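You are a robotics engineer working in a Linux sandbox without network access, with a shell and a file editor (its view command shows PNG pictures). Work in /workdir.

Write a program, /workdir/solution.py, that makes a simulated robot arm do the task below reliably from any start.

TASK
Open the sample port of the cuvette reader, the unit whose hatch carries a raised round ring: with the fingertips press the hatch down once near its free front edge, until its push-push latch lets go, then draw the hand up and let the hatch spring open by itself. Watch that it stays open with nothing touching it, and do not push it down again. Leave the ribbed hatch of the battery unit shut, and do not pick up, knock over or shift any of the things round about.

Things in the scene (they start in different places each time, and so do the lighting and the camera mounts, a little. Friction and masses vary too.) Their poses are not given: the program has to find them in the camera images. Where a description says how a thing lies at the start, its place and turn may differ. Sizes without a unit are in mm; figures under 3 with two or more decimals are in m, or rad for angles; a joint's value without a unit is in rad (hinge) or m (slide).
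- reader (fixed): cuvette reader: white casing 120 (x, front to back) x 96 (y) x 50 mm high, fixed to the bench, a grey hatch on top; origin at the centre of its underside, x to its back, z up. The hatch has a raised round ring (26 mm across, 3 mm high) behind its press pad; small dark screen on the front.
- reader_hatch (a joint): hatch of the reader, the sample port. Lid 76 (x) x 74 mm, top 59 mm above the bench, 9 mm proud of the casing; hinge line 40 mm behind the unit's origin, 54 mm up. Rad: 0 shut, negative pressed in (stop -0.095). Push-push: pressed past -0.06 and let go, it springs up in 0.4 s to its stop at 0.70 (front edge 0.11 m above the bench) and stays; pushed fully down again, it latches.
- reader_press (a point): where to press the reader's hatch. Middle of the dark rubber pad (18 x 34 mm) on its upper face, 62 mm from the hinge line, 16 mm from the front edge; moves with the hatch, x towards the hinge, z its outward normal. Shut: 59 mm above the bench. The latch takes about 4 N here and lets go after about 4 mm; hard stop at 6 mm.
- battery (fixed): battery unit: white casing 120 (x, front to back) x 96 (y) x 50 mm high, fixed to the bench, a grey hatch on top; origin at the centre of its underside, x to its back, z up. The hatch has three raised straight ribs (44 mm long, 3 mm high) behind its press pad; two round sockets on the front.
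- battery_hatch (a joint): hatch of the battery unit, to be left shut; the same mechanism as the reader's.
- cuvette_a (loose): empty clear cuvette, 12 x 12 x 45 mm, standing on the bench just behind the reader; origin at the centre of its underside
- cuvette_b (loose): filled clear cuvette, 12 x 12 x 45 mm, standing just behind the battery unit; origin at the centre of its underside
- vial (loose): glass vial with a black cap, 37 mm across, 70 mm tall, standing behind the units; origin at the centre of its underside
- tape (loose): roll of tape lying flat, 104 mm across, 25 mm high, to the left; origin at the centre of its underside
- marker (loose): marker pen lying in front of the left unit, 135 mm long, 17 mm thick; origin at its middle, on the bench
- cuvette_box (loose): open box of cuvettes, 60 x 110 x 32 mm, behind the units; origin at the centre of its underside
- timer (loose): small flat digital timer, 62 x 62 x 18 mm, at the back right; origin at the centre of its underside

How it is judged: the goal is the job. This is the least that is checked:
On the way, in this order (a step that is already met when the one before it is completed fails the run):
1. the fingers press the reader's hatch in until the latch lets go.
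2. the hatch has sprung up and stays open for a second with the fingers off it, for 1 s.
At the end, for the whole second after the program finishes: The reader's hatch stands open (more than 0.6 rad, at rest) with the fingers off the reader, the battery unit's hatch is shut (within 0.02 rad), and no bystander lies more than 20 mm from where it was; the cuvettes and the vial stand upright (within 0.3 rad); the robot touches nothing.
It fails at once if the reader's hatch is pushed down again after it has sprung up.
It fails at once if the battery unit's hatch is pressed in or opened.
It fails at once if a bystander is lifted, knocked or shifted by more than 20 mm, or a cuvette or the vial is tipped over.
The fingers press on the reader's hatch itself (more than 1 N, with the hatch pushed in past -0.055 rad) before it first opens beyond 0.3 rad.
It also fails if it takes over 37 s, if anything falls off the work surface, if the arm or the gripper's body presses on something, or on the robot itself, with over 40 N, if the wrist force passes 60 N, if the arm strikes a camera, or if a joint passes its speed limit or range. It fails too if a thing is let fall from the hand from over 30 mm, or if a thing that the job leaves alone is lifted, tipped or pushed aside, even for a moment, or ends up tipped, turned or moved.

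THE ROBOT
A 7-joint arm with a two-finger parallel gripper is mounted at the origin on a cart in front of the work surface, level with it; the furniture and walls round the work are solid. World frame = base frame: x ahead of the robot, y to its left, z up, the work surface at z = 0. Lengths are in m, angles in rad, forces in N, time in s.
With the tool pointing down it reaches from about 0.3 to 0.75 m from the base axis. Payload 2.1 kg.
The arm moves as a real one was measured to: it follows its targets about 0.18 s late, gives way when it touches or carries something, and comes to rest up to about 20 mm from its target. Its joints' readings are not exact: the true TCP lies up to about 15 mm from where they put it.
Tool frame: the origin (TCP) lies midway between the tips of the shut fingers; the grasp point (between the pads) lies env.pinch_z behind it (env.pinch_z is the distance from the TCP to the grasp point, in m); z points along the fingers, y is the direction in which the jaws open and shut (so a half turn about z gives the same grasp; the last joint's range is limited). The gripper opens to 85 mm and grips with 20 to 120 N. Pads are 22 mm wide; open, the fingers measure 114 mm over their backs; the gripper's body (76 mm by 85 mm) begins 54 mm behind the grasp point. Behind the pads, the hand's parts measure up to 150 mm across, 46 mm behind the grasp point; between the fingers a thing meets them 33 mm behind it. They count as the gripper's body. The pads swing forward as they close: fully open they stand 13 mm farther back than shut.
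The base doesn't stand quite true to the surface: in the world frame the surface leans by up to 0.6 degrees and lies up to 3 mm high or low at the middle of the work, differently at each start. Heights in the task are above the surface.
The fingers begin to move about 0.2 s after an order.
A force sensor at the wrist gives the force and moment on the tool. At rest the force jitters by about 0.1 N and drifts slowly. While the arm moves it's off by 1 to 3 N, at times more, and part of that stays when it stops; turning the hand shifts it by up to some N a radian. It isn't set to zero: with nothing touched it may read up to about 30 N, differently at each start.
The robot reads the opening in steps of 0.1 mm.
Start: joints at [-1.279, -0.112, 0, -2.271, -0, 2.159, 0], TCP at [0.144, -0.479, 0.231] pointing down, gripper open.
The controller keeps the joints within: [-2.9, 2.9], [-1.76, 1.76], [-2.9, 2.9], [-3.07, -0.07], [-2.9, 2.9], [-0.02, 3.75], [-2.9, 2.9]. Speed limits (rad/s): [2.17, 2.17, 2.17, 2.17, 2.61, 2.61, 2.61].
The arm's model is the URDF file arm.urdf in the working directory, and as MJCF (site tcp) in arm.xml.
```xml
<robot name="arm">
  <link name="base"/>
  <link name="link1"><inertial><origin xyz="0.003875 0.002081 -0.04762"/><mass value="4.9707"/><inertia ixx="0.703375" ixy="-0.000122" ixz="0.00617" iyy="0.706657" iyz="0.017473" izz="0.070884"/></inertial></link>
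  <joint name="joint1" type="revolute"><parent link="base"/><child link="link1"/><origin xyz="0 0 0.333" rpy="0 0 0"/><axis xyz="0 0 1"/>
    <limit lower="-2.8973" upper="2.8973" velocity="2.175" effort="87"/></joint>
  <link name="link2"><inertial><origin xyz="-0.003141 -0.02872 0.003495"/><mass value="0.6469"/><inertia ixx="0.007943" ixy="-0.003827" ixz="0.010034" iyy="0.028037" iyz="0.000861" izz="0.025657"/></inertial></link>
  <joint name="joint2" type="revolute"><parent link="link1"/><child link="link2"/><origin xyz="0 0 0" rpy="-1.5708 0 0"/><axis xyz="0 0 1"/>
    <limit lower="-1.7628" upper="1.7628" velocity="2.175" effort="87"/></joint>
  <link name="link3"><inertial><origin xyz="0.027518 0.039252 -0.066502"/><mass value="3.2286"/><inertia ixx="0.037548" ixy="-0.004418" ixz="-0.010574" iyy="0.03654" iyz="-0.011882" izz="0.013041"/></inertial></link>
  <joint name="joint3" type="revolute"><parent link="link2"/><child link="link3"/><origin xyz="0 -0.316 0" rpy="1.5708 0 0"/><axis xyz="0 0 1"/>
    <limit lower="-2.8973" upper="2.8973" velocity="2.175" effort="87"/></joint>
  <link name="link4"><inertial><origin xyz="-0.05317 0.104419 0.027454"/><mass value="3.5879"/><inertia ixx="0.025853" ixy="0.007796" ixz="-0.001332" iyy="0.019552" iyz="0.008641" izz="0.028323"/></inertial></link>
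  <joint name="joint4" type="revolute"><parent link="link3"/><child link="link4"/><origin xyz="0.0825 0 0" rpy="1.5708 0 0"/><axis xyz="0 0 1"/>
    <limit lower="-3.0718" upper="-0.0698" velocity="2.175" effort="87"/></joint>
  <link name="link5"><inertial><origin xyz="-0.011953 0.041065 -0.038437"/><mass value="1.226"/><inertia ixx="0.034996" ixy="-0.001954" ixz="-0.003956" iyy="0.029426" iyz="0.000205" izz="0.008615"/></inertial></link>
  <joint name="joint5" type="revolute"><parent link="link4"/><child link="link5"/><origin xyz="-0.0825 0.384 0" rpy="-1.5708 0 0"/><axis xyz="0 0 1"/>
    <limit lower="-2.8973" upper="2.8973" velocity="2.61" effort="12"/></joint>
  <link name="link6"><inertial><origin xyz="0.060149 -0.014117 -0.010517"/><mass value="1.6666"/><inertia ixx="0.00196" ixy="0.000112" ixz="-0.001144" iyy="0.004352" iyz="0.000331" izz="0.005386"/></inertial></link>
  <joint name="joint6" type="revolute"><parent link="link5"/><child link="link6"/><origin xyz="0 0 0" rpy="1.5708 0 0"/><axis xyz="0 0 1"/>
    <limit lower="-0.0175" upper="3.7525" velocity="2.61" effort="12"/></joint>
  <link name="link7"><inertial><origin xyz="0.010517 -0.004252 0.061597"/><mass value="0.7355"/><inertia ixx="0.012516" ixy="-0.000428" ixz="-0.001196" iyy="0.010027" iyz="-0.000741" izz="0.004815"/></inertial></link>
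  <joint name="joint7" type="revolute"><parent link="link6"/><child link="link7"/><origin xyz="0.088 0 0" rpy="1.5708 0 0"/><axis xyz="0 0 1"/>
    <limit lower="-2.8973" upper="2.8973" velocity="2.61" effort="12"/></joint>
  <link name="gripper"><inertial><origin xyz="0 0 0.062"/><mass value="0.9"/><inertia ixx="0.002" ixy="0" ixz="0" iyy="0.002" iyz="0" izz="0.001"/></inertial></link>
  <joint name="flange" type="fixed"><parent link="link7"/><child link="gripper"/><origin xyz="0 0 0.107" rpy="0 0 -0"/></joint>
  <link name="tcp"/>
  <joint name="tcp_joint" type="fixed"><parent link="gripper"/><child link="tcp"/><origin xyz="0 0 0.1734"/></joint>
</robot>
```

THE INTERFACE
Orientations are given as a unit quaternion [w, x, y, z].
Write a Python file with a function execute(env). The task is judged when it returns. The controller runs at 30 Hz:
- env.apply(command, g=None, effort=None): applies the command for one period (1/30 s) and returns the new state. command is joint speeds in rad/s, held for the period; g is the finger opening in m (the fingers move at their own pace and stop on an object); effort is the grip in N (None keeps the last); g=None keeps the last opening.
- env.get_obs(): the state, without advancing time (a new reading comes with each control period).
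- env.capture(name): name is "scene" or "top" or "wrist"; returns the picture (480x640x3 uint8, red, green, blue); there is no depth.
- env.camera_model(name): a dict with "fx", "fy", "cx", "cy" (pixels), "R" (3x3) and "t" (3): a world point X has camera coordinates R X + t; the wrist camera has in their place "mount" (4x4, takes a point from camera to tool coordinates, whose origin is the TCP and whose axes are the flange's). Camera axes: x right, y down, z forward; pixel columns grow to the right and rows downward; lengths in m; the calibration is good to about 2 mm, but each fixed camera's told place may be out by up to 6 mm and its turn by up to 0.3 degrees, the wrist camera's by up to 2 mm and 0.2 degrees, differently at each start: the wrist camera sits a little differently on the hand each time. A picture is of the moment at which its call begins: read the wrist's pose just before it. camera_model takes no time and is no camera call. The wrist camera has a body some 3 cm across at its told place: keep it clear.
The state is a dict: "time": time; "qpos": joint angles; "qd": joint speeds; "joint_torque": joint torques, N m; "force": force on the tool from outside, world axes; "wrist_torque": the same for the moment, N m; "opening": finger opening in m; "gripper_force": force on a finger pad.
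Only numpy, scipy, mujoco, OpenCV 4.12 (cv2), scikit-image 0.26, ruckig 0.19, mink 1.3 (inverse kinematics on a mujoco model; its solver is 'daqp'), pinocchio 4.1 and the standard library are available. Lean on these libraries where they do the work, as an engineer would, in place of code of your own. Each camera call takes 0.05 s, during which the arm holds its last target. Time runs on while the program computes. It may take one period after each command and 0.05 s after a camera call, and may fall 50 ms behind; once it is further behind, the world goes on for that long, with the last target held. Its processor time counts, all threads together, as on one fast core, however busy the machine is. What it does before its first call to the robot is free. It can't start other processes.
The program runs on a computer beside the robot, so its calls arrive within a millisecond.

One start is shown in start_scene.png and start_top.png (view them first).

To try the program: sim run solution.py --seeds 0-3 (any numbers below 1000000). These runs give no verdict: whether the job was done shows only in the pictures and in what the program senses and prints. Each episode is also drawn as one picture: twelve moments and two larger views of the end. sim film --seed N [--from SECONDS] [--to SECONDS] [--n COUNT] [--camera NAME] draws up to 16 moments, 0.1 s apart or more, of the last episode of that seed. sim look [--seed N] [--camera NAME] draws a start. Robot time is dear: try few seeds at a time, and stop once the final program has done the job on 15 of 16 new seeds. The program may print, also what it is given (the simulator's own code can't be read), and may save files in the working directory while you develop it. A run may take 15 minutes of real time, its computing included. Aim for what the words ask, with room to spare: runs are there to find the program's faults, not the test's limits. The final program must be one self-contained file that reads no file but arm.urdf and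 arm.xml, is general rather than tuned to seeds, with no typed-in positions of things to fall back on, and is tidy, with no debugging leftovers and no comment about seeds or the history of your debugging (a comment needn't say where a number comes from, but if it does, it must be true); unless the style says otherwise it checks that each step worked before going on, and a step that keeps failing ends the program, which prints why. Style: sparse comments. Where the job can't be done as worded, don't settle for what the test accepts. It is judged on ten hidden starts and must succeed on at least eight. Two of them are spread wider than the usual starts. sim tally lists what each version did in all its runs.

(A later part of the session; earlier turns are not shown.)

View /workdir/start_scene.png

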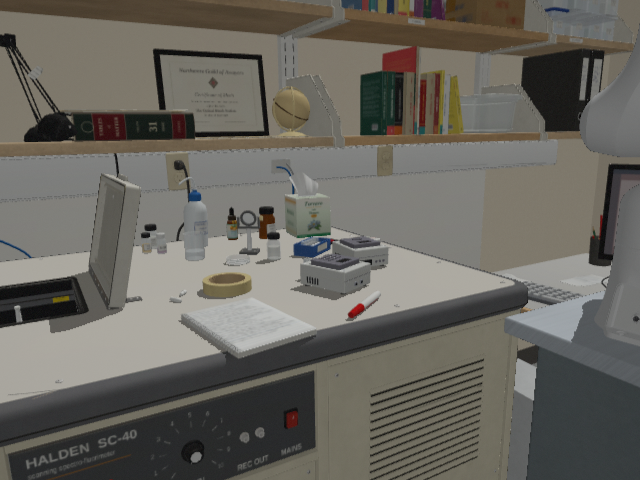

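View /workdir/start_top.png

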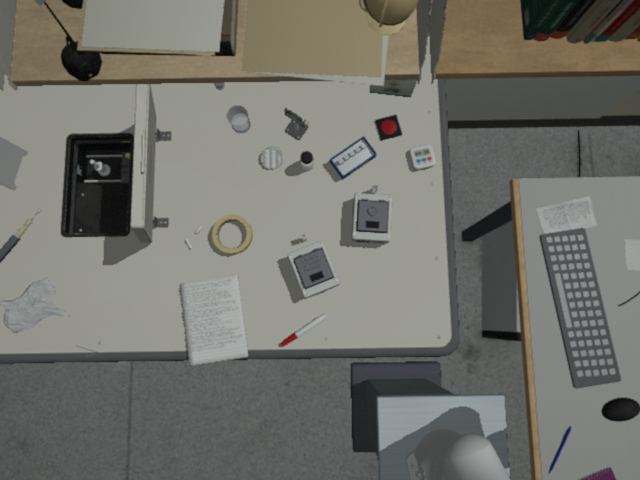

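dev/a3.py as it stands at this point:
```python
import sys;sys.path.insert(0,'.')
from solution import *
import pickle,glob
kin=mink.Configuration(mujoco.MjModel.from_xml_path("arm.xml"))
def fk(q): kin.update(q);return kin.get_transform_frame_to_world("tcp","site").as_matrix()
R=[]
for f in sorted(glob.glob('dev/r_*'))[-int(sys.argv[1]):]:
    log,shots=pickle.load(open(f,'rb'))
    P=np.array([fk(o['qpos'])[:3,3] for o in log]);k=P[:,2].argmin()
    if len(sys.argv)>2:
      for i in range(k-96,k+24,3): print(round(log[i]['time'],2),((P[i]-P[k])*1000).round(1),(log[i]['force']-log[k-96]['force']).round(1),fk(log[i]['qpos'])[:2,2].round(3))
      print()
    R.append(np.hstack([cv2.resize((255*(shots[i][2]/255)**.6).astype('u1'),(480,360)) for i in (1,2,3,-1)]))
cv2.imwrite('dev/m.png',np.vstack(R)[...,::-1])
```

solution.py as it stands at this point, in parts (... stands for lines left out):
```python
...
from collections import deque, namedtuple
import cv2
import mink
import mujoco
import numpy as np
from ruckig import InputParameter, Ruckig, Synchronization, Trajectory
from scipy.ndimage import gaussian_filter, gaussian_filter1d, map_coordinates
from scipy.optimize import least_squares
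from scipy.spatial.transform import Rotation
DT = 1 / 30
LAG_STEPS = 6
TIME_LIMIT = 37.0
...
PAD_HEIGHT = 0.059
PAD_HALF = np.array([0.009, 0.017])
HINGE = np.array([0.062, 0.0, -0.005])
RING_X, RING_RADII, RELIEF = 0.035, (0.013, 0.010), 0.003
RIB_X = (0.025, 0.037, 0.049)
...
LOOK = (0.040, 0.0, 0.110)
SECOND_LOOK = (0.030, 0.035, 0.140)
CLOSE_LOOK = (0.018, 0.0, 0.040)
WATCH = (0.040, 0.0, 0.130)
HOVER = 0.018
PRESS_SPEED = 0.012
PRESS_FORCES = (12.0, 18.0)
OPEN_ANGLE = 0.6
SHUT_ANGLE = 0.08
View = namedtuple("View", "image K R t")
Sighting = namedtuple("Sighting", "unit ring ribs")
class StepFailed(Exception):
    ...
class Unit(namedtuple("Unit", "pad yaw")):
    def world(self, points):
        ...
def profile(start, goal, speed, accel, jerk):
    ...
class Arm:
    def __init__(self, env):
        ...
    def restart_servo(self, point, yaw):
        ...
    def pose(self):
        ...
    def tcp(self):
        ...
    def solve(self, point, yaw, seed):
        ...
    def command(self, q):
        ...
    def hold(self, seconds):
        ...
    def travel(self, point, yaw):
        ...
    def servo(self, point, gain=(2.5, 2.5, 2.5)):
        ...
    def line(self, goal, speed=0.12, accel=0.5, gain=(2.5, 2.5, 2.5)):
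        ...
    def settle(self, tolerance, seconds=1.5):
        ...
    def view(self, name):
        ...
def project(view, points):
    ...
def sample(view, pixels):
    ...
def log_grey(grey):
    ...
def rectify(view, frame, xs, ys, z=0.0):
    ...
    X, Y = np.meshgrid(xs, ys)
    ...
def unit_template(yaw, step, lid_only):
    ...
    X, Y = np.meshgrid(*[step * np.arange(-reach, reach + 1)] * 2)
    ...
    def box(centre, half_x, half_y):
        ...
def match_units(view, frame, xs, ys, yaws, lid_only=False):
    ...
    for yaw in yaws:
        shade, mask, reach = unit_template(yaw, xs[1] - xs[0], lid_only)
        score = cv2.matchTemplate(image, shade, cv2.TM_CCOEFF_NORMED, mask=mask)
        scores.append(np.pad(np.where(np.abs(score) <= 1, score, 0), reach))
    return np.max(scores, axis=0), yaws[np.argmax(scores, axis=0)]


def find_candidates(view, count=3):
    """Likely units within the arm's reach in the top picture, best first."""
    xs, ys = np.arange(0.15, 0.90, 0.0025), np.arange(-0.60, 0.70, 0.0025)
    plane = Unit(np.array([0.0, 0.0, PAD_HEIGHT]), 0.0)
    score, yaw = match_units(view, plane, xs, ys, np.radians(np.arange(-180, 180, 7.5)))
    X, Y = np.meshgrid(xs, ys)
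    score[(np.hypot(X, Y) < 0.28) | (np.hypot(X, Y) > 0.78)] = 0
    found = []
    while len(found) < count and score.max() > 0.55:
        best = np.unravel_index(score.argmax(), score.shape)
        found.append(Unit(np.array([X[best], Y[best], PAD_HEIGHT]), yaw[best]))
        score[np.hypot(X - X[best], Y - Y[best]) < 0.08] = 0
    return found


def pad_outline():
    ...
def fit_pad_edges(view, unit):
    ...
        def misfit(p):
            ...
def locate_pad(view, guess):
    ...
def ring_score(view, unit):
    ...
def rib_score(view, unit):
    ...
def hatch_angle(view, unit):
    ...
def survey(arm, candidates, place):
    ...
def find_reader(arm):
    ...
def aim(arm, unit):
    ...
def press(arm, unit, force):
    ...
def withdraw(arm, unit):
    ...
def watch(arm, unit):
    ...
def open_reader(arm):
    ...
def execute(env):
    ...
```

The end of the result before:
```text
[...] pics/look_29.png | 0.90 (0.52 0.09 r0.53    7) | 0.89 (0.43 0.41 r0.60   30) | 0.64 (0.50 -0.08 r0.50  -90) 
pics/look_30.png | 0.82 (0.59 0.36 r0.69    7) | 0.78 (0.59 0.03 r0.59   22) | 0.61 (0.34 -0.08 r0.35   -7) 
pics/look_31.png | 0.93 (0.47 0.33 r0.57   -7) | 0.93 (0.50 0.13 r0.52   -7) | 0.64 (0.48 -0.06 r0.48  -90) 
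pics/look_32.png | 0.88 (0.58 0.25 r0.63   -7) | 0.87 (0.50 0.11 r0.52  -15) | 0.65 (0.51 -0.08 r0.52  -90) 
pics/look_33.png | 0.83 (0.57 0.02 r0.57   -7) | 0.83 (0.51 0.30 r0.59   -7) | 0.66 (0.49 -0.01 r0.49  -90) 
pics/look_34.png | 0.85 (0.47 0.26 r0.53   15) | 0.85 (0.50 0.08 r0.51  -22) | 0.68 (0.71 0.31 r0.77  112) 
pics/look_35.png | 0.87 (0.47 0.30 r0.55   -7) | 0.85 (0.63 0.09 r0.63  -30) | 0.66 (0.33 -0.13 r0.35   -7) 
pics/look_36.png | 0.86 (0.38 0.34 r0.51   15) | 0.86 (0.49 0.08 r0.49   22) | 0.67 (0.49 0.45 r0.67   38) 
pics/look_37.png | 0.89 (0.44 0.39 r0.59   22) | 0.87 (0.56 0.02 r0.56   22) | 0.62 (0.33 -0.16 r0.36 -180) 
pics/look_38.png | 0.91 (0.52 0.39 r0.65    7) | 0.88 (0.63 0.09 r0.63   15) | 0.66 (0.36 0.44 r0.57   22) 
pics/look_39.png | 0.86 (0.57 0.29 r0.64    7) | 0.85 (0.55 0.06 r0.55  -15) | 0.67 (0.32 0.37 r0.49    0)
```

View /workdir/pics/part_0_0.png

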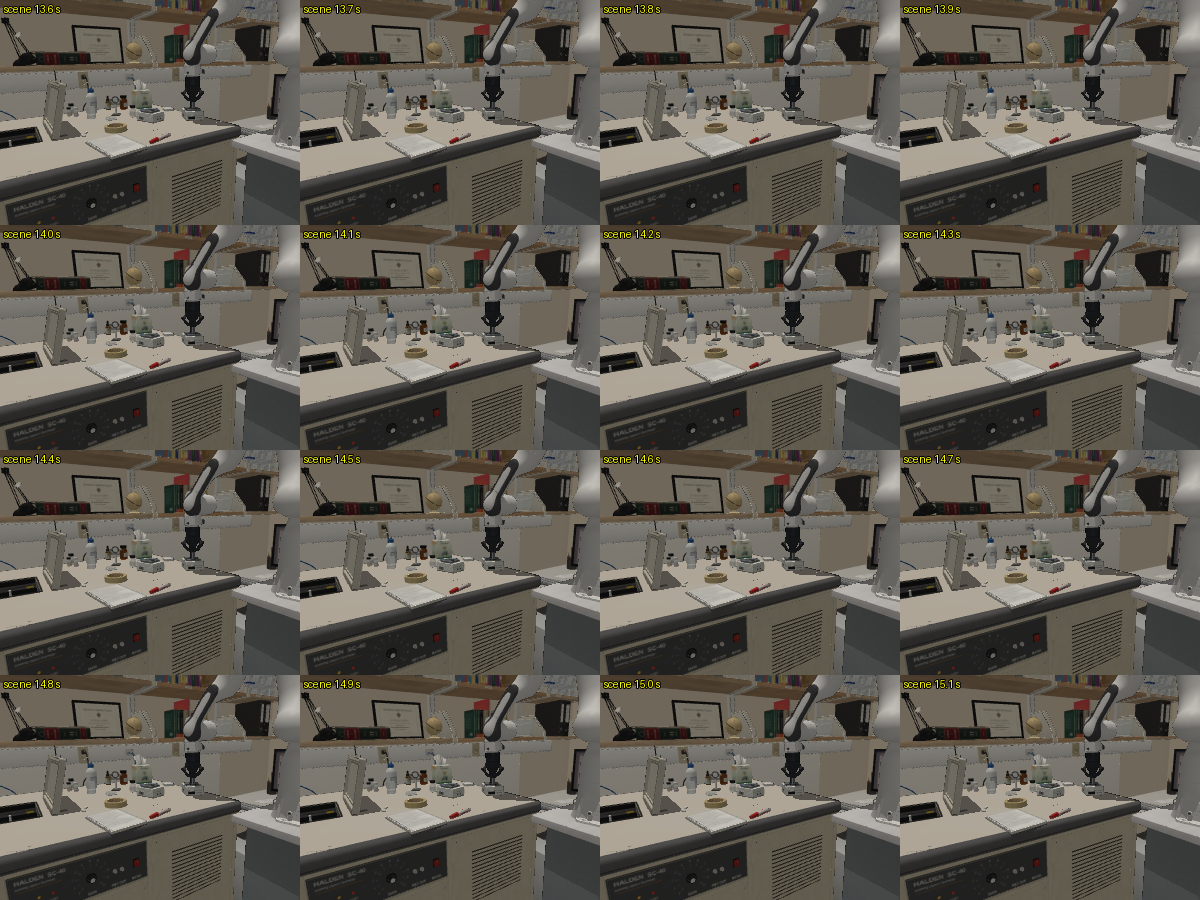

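```bash
cd /workdir; python3 - <<'E'
s=open('solution.py').read()
s=s.replace('''def find_candidates(view, count=3):
    """Likely units within the arm's reach in the top picture, best first."""''','''def find_candidates(view):
    """The two likeliest units within reach in the top picture, and a third if it is a near tie."""''')
s=s.replace('''    found = []
    while len(found) < count and score.max() > 0.55:
''','''    found, floor = [], 0.55
    while len(found) < 3 and score.max() > floor:
''')
s=s.replace('''yaw[best]))
''','''yaw[best]))
        if len(found) == 2:
            floor = score[best] - 0.05
''')
open('solution.py','w').write(s)
E
python3 - <<'E'
from solution import *
class E:
    def get_obs(s): return dict(qpos=np.array([-1.279,-.112,0,-2.271,0,2.159,0]))
    def apply(s,v,**k): Q.append(a.target);return dict(qpos=a.target)
for r in (.33,.5,.7,.73,.75):
  for b,y in ((0,0),(0,.9),(0,-.9),(.8,-.9),(.8,.8),(-.3,.5)):
    Q=[];a=Arm(E());u=Unit(np.array([r*np.cos(b),r*np.sin(b),.065]),y)
    try:
        a.travel(u.world(LOOK),y);a.line(u.world([0,0,-.02]));withdraw(a,u);print(r,b,y,a.target.round(2),(abs(np.diff(Q,axis=0)).max()*30).round(2))
    except StepFailed as e: print(r,b,y,e)
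E
cat solution.py dev/wrap.txt > dev/logged.py; sim run dev/logged.py --seeds 200-203; python3 dev/a3.py 4; sim film --seed 200 --from 13 --to 17.5 --n 16 --camera wrist
```

View /workdir/dev/m.png

```text
0.33 0 0 [-0.   -0.5  -0.   -2.74 -0.    2.24  0.  ] 1.18
0.33 0 0.9 [ 0.07 -0.54 -0.   -2.77 -0.    2.23 -0.83] 1.19
0.33 0 -0.9 [-0.07 -0.54  0.   -2.77  0.    2.23  0.83] 1.19
0.33 0.8 -0.9 [ 0.7  -0.63  0.01 -2.83  0.01  2.2   1.6 ] 1.2
0.33 0.8 0.8 [ 0.8  -0.5  -0.   -2.74 -0.    2.23  0.  ] 1.18
0.33 -0.3 0.5 [-0.23 -0.53 -0.   -2.76 -0.    2.23 -0.73] 1.19
0.5 0 0 [-0.    0.02 -0.   -2.21 -0.    2.23  0.  ] 1.0
0.5 0 0.9 [ 0.05 -0.01 -0.   -2.25 -0.    2.24 -0.85] 1.0
0.5 0 -0.9 [-0.05 -0.01  0.   -2.25  0.    2.24  0.85] 1.0
0.5 0.8 -0.9 [ 0.73 -0.08  0.   -2.33  0.    2.25  1.64] 1.0
0.5 0.8 0.8 [ 0.8   0.02 -0.   -2.21 -0.    2.23  0.  ] 1.0
0.5 -0.3 0.5 [-0.26 -0.   -0.   -2.24 -0.    2.23 -0.76] 1.0
0.7 0 0 [-0.    0.64  0.   -1.29 -0.    1.93  0.  ] 1.0
0.7 0 0.9 [ 0.03  0.6  -0.   -1.37  0.    1.96 -0.87] 1.0
0.7 0 -0.9 [-0.03  0.6   0.   -1.37 -0.    1.96  0.87] 1.0
0.7 0.8 -0.9 [ 0.75  0.51  0.   -1.5  -0.    2.01  1.66] 1.0
0.7 0.8 0.8 [ 0.8   0.64  0.   -1.29 -0.    1.93  0.  ] 1.0
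0.7 -0.3 0.5 [-0.27  0.6  -0.   -1.35  0.    1.96 -0.77] 1.0
0.73 0 0 [-0.    0.78  0.   -1.05 -0.    1.84 -0.  ] 1.0
0.73 0 0.9 [ 0.03  0.72 -0.   -1.16  0.    1.88 -0.87] 1.0
0.73 0 -0.9 [-0.03  0.72  0.   -1.16 -0.    1.88  0.87] 1.0
0.73 0.8 -0.9 [ 0.76  0.62  0.   -1.32 -0.    1.95  1.66] 1.0
0.73 0.8 0.8 [ 0.8   0.78  0.   -1.06 -0.    1.84 -0.  ] 1.0
0.73 -0.3 0.5 [-0.27  0.73 -0.   -1.14  0.    1.87 -0.77] 1.0
0.75 0 0 [ 0.    0.92  0.   -0.81 -0.    1.73 -0.  ] 1.0
0.75 0 0.9 [ 0.03  0.83 -0.   -0.97  0.    1.8  -0.87] 1.0
0.75 0 -0.9 [-0.03  0.83  0.   -0.97 -0.    1.8   0.87] 1.0
0.75 0.8 -0.9 [ 0.76  0.71  0.   -1.18 -0.    1.89  1.66] 1.0
0.75 0.8 0.8 [ 0.8   0.91  0.   -0.82 -0.    1.74 -0.  ] 1.02
0.75 -0.3 0.5 [-0.27  0.85 -0.   -0.94  0.    1.79 -0.77] 1.0
seed 200: ran (20.97 s, 0.97 s of it while the program computed)
  peaks (forces smoothed over 0.04 s; joint_speed as a share of its limit): {'wrist_N': 14.69, 'joint_speed': 0.5}
  printed:
    hatch at [0.482 0.056 0.065]: ring 0.284, ribs 0.009
    hatch at [0.479 0.413 0.066]: ring 0.087, ribs 0.961
    pressed with 13.8 N, 6.1 mm deep
    hatch angle [0.7 0.7 0.7 0.7] rad
    done: the reader's hatch stands open
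seed 201: ran (21.3 s, 0.9 s of it while the program computed)
  peaks (forces smoothed over 0.04 s; joint_speed as a share of its limit): {'wrist_N': 13.66, 'joint_speed': 0.48}
  printed:
    hatch at [0.661 0.006 0.062]: ring 0.262, ribs 0.013
    hatch at [0.504 0.343 0.062]: ring 0.068, ribs 0.948
    pressed with 12.8 N, 6.0 mm deep
    hatch angle [0.7 0.7 0.7 0.7] rad
    done: the reader's hatch stands open
seed 202: ran (20.97 s, 1.07 s of it while the program computed)
  peaks (forces smoothed over 0.04 s; joint_speed as a share of its limit): {'wrist_N': 14.17, 'joint_speed': 0.48}
  printed:
    hatch at [0.53  0.023 0.062]: ring 0.116, ribs 0.019
    hatch at [0.544 0.26  0.063]: ring 0.050, ribs 0.516
    pressed with 13.1 N, 6.1 mm deep
    hatch angle [0.71 0.71 0.71 0.71] rad
    done: the reader's hatch stands open
seed 203: ran (21.13 s, 1.07 s of it while the program computed)
  peaks (forces smoothed over 0.04 s; joint_speed as a share of its limit): {'wrist_N': 14.68, 'joint_speed': 0.49}
  printed:
    hatch at [0.465 0.07  0.066]: ring 0.220, ribs 0.007
    hatch at [0.534 0.252 0.066]: ring 0.073, ribs 0.816
    pressed with 13.8 N, 4.9 mm deep
    hatch angle [0.7 0.7 0.7 0.7] rad
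    done: the reader's hatch stands open
seed 200 drawn, picture: /workdir/pics/film_10_200.png
seed 201 drawn, picture: /workdir/pics/film_10_201.png
seed 202 drawn, picture: /workdir/pics/film_10_202.png
seed 203 drawn, picture: /workdir/pics/film_10_203.png
4 run
picture: /workdir/pics/part_1_200.png
```

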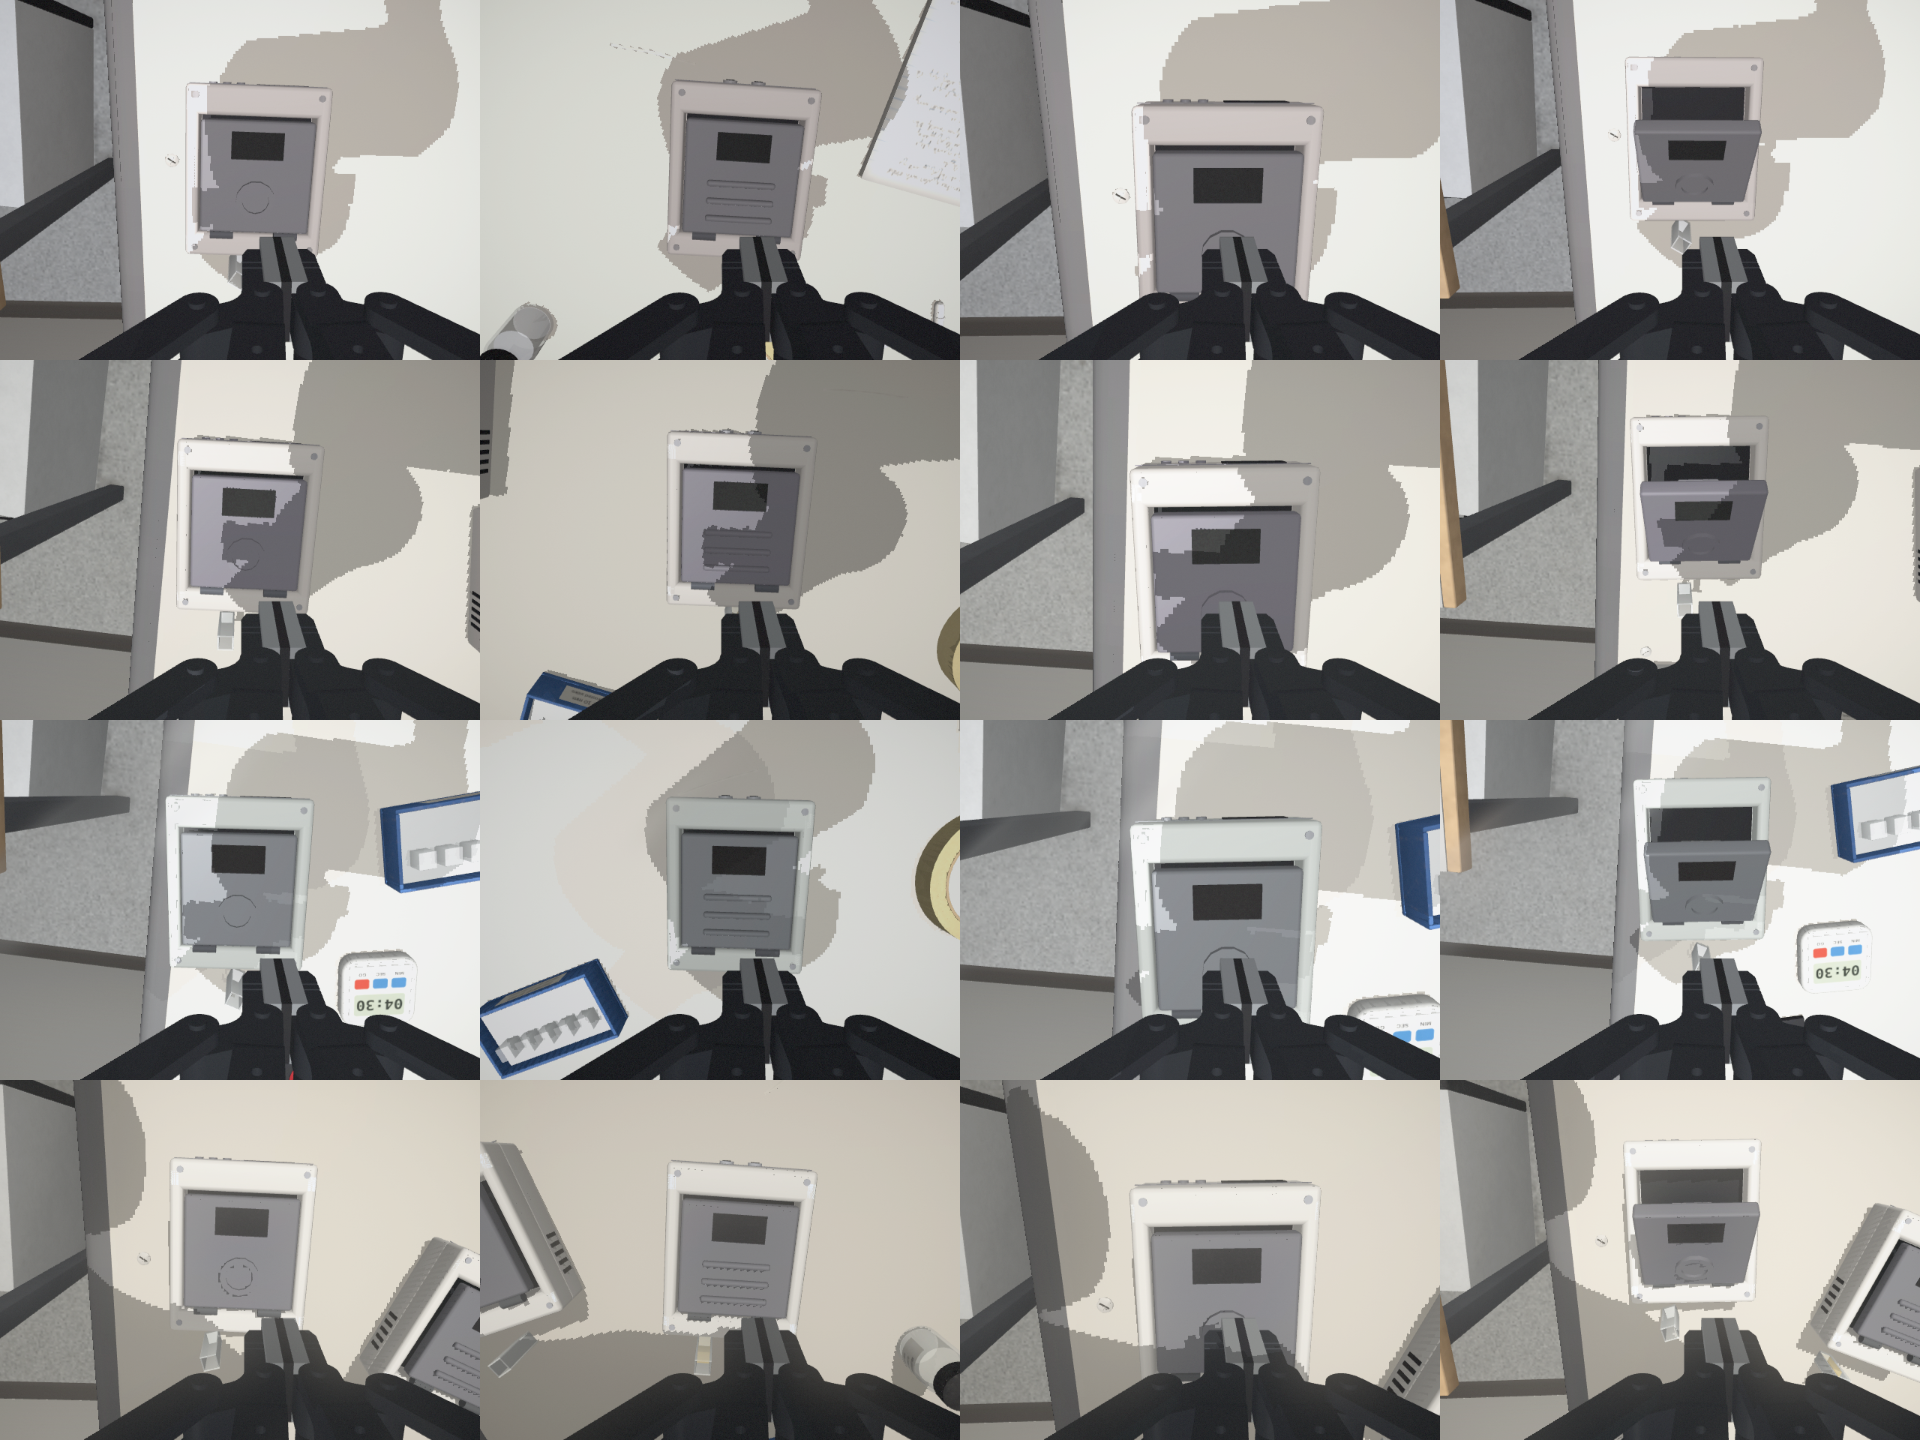

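```bash
cd /workdir; sim film --seed 200 --from 15.4 --to 16.9 --n 16 --camera wrist
```

View /workdir/pics/part_2_200.png

```text
picture: /workdir/pics/part_2_200.png
```

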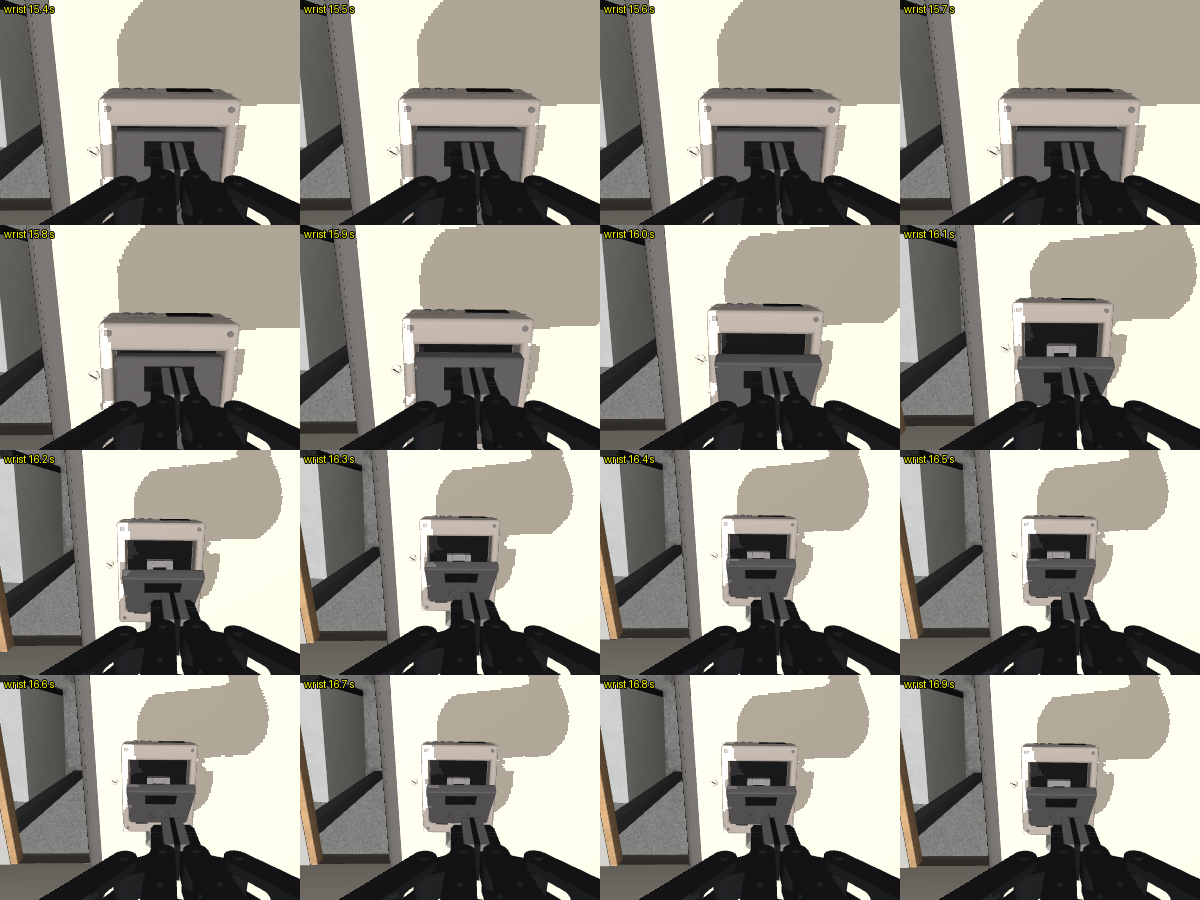

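```bash
cd /workdir; sim run solution.py --seeds 3000-3005 | grep -v drawn
```

```text
seed 3000: ran (19.53 s, 0.9 s of it while the program computed)
  peaks (forces smoothed over 0.04 s; joint_speed as a share of its limit): {'wrist_N': 13.62, 'joint_speed': 0.49}
  printed:
    hatch at [0.457 0.046 0.062]: ring 0.078, ribs 1.568
    hatch at [0.584 0.198 0.064]: ring 0.470, ribs 0.022
    pressed with 12.8 N, 5.6 mm deep
    hatch angle [0.71 0.71 0.71 0.71] rad
    done: the reader's hatch stands open
seed 3001: ran (20.87 s, 0.88 s of it while the program computed)
  peaks (forces smoothed over 0.04 s; joint_speed as a share of its limit): {'wrist_N': 13.91, 'joint_speed': 0.48}
  printed:
    hatch at [0.625 0.08  0.067]: ring 0.245, ribs 0.020
    hatch at [0.528 0.374 0.069]: ring 0.090, ribs 0.715
    pressed with 12.7 N, 8.4 mm deep
    hatch angle [0.7 0.7 0.7 0.7] rad
    done: the reader's hatch stands open
seed 3002: ran (19.92 s, 0.86 s of it while the program computed)
  peaks (forces smoothed over 0.04 s; joint_speed as a share of its limit): {'wrist_N': 14.18, 'joint_speed': 0.48}
  printed:
    hatch at [0.571 0.052 0.066]: ring 0.250, ribs 0.013
    hatch at [0.515 0.221 0.065]: ring 0.082, ribs 1.242
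    pressed with 12.9 N, 7.1 mm deep
    hatch angle [0.7 0.7 0.7 0.7] rad
    done: the reader's hatch stands open
seed 3003: ran (19.97 s, 0.9 s of it while the program computed)
  peaks (forces smoothed over 0.04 s; joint_speed as a share of its limit): {'wrist_N': 13.92, 'joint_speed': 0.48}
  printed:
    hatch at [0.516 0.09  0.068]: ring 0.140, ribs 1.423
    hatch at [0.447 0.386 0.067]: ring 0.206, ribs 0.014
    pressed with 13.0 N, 7.4 mm deep
    hatch angle [0.71 0.71 0.71 0.71] rad
    done: the reader's hatch stands open
seed 3004: ran (20.35 s, 0.98 s of it while the program computed)
  peaks (forces smoothed over 0.04 s; joint_speed as a share of its limit): {'wrist_N': 13.88, 'joint_speed': 0.48}
  printed:
    hatch at [0.573 0.107 0.068]: ring 0.379, ribs 0.009
    hatch at [0.391 0.373 0.066]: ring 0.084, ribs 1.317
    pressed with 12.8 N, 7.0 mm deep
    hatch angle [0.7 0.7 0.7 0.7] rad
    done: the reader's hatch stands open
seed 3005: ran (21.04 s, 1.01 s of it while the program computed)
  peaks (forces smoothed over 0.04 s; joint_speed as a share of its limit): {'wrist_N': 13.98, 'joint_speed': 0.48}
  printed:
    hatch at [0.502 0.103 0.067]: ring 0.039, ribs 0.482
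    hatch at [0.48  0.411 0.071]: ring 0.153, ribs 0.012
    pressed with 12.9 N, 8.1 mm deep
    hatch angle [0.72 0.72 0.72 0.72] rad
    done: the reader's hatch stands open
6 run
```

```bash
cd /workdir; sim run solution.py --seeds 3006-3011 | grep -v drawn; python3 -c "
import cv2,numpy as np,glob
F=sorted(glob.glob('pics/film_*_30??.png'),key=lambda f:f[-8:]);print(F)
I=[cv2.resize(cv2.imread(f)[675:],(840,315),interpolation=cv2.INTER_AREA) for f in F]
cv2.imwrite('dev/m.png',np.vstack([np.hstack(I[i:i+2]) for i in range(0,12,2)]))"; sim tally
```

View /workdir/dev/m.png

```text
seed 3006: ran (20.84 s, 0.91 s of it while the program computed)
  peaks (forces smoothed over 0.04 s; joint_speed as a share of its limit): {'wrist_N': 13.74, 'joint_speed': 0.49}
  printed:
    hatch at [0.472 0.115 0.066]: ring 0.056, ribs 1.144
    hatch at [0.562 0.37  0.068]: ring 0.259, ribs 0.013
    pressed with 13.0 N, 7.3 mm deep
    hatch angle [0.71 0.71 0.71 0.71] rad
    done: the reader's hatch stands open
seed 3007: ran (19.57 s, 0.94 s of it while the program computed)
  peaks (forces smoothed over 0.04 s; joint_speed as a share of its limit): {'wrist_N': 14.09, 'joint_speed': 0.48}
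  printed:
    hatch at [0.628 0.189 0.069]: ring 0.054, ribs 0.844
    hatch at [0.547 0.353 0.067]: ring 0.239, ribs 0.017
    pressed with 12.6 N, 8.0 mm deep
    hatch angle [0.71 0.71 0.71 0.71] rad
    done: the reader's hatch stands open
seed 3008: ran (21.18 s, 1.05 s of it while the program computed)
  peaks (forces smoothed over 0.04 s; joint_speed as a share of its limit): {'wrist_N': 13.86, 'joint_speed': 0.48}
  printed:
    hatch at [0.594 0.01  0.069]: ring 0.205, ribs 0.008
    hatch at [0.358 0.321 0.067]: ring 0.084, ribs 0.766
    pressed with 12.9 N, 7.8 mm deep
    hatch angle [0.7 0.7 0.7 0.7] rad
    done: the reader's hatch stands open
seed 3009: ran (20.73 s, 1.0 s of it while the program computed)
  peaks (forces smoothed over 0.04 s; joint_speed as a share of its limit): {'wrist_N': 15.11, 'joint_speed': 0.49}
  printed:
    hatch at [0.485 0.052 0.064]: ring 0.264, ribs 0.017
    hatch at [0.521 0.332 0.065]: ring 0.056, ribs 1.032
    pressed with 14.0 N, 6.0 mm deep
    hatch angle [0.71 0.71 0.71 0.71] rad
    done: the reader's hatch stands open
seed 3010: ran (21.29 s, 0.89 s of it while the program computed)
  peaks (forces smoothed over 0.04 s; joint_speed as a share of its limit): {'wrist_N': 14.02, 'joint_speed': 0.48}
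  printed:
    hatch at [0.577 0.07  0.068]: ring 0.119, ribs 1.350
    hatch at [0.612 0.304 0.067]: ring 0.290, ribs 0.009
    pressed with 12.7 N, 7.3 mm deep
    hatch angle [0.72 0.71 0.71 0.71] rad
    done: the reader's hatch stands open
seed 3011: ran (20.17 s, 1.11 s of it while the program computed)
  peaks (forces smoothed over 0.04 s; joint_speed as a share of its limit): {'wrist_N': 13.85, 'joint_speed': 0.48}
  printed:
    hatch at [0.618 0.029 0.07 ]: ring 0.120, ribs 0.011
    hatch at [0.503 0.141 0.067]: ring 0.040, ribs 0.529
    pressed with 13.0 N, 7.1 mm deep
    hatch angle [0.7 0.7 0.7 0.7] rad
    done: the reader's hatch stands open
6 run
['pics/film_16_3000.png', 'pics/film_16_3001.png', 'pics/film_16_3002.png', 'pics/film_16_3003.png', 'pics/film_16_3004.png', 'pics/film_16_3005.png', 'pics/film_22_3006.png', 'pics/film_22_3007.png', 'pics/film_22_3008.png', 'pics/film_22_3009.png', 'pics/film_22_3010.png', 'pics/film_22_3011.png']
version 1, dev/p0.py: 1 runs, on seeds 0; peak wrist force 0 N, highest fall 0 mm, largest shift of a thing to be left alone 0 mm
version 2, dev/p1.py: 3 runs, on seeds 4-6; peak wrist force 3 N, highest fall 0 mm, largest shift of a thing to be left alone 0 mm
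version 3, dev/logged.py: 2 runs, on seeds 0-1; peak wrist force 12 N, highest fall 0 mm, largest shift of a thing to be left alone 0 mm
version 4, dev/logged.py: 4 runs, on seeds 200-203; peak wrist force 15 N, highest fall 0 mm, largest shift of a thing to be left alone 0 mm
version 5, solution.py as it stands: 12 runs, on seeds 3000-3011; peak wrist force 15 N, highest fall 0 mm, largest shift of a thing to be left alone 0 mm
```

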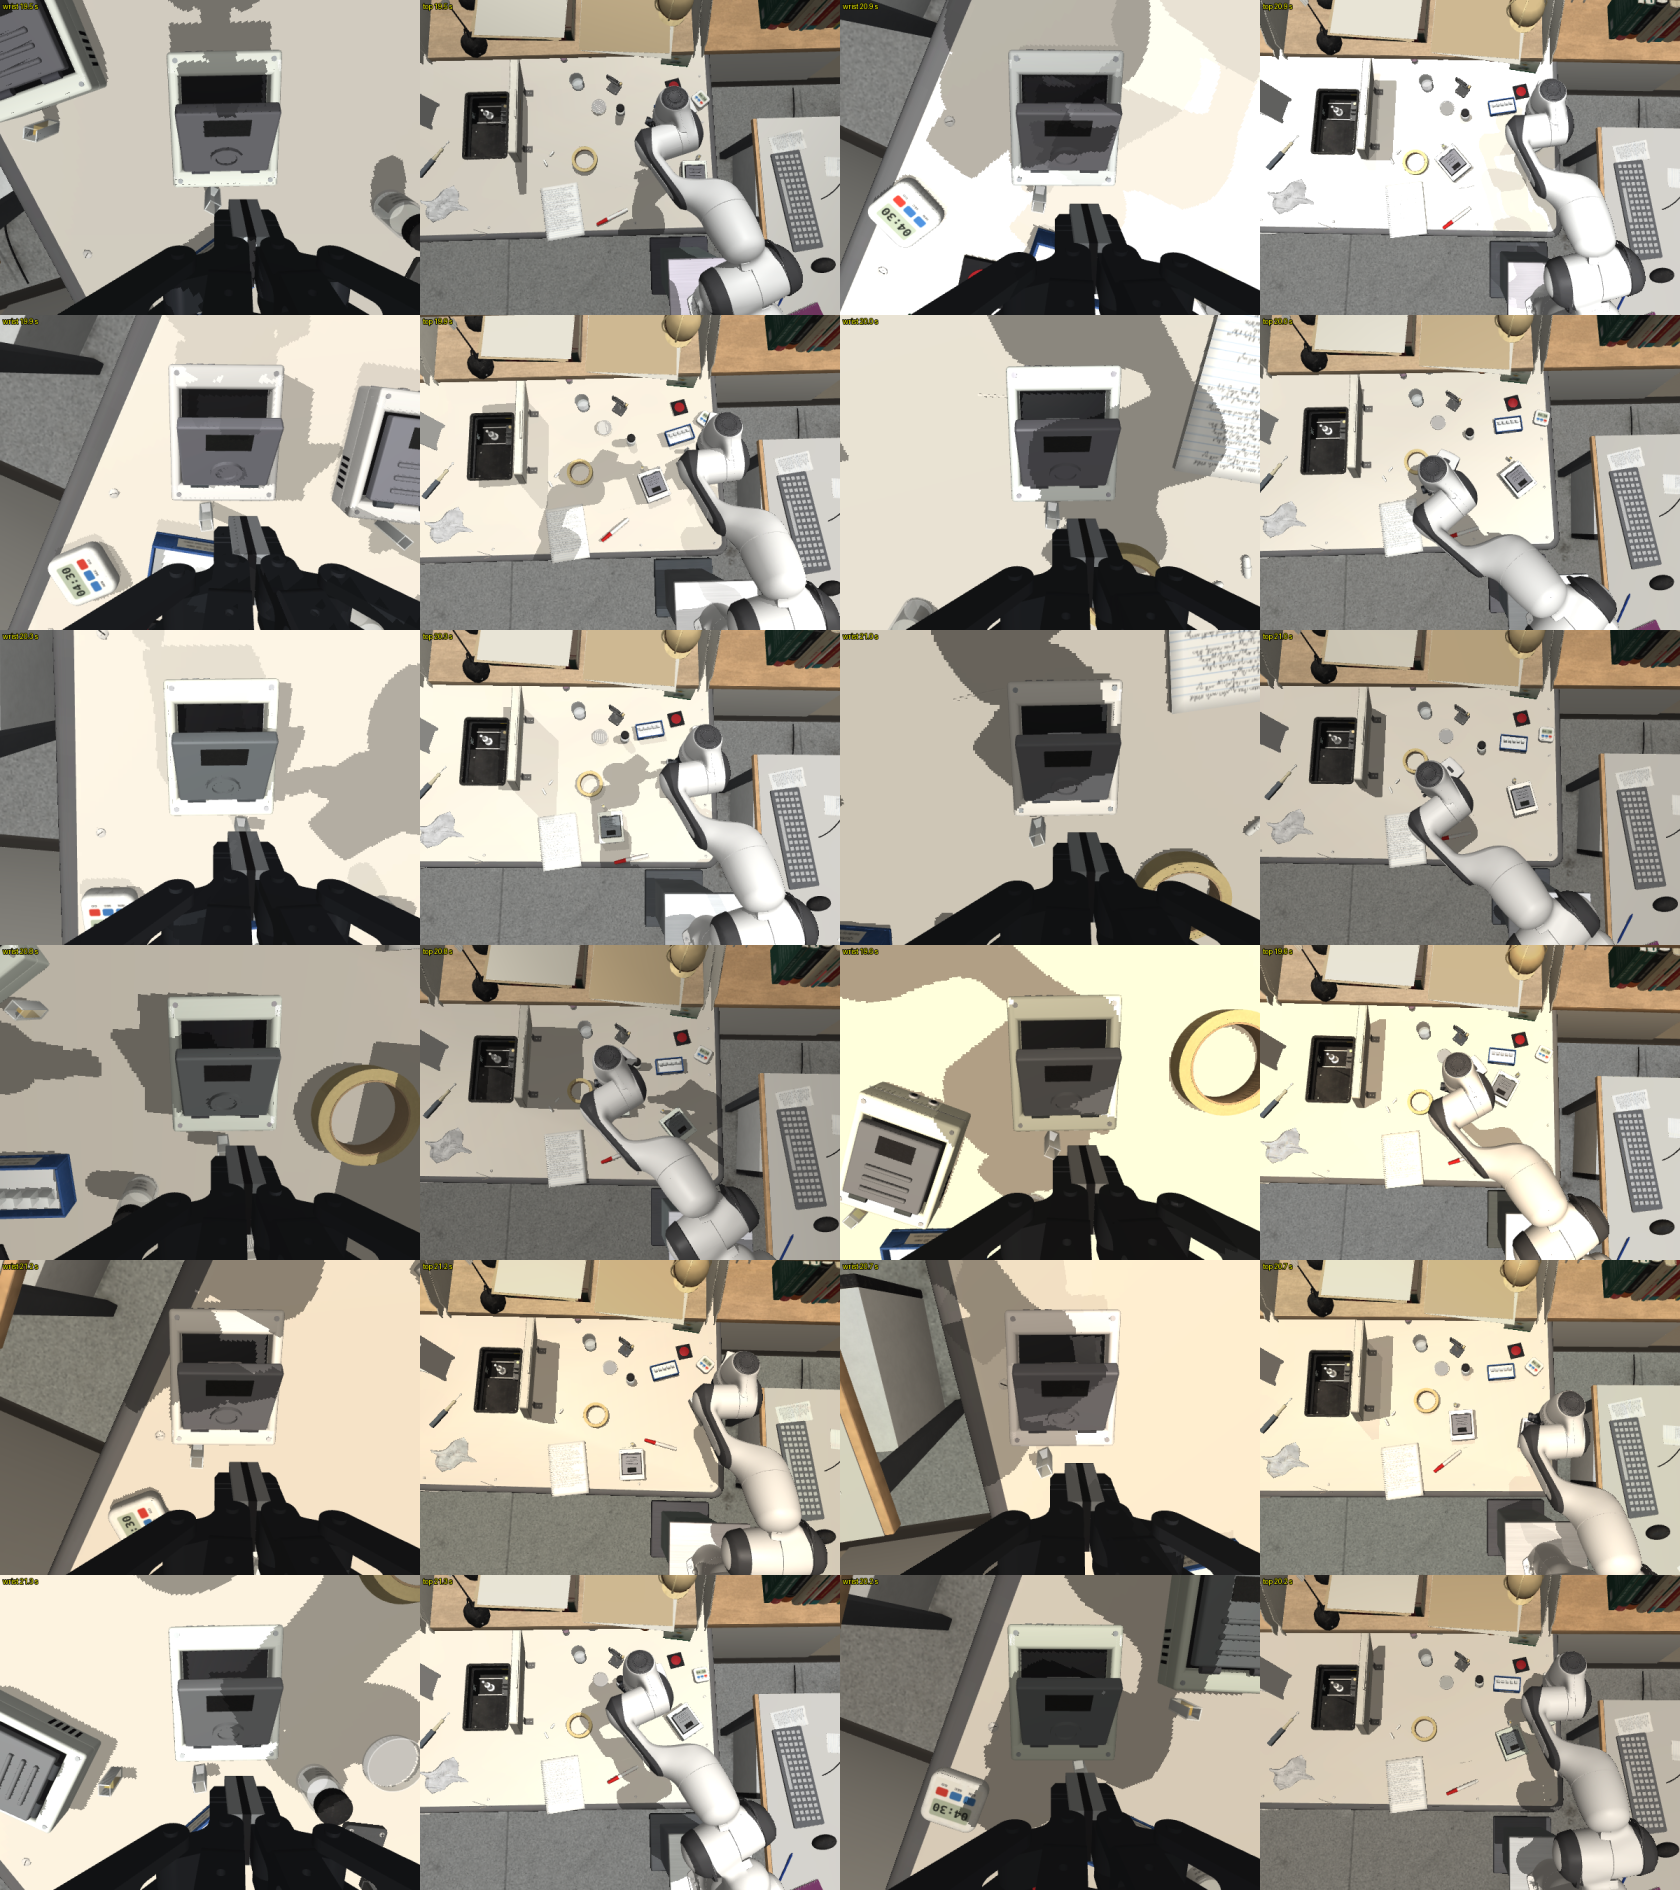

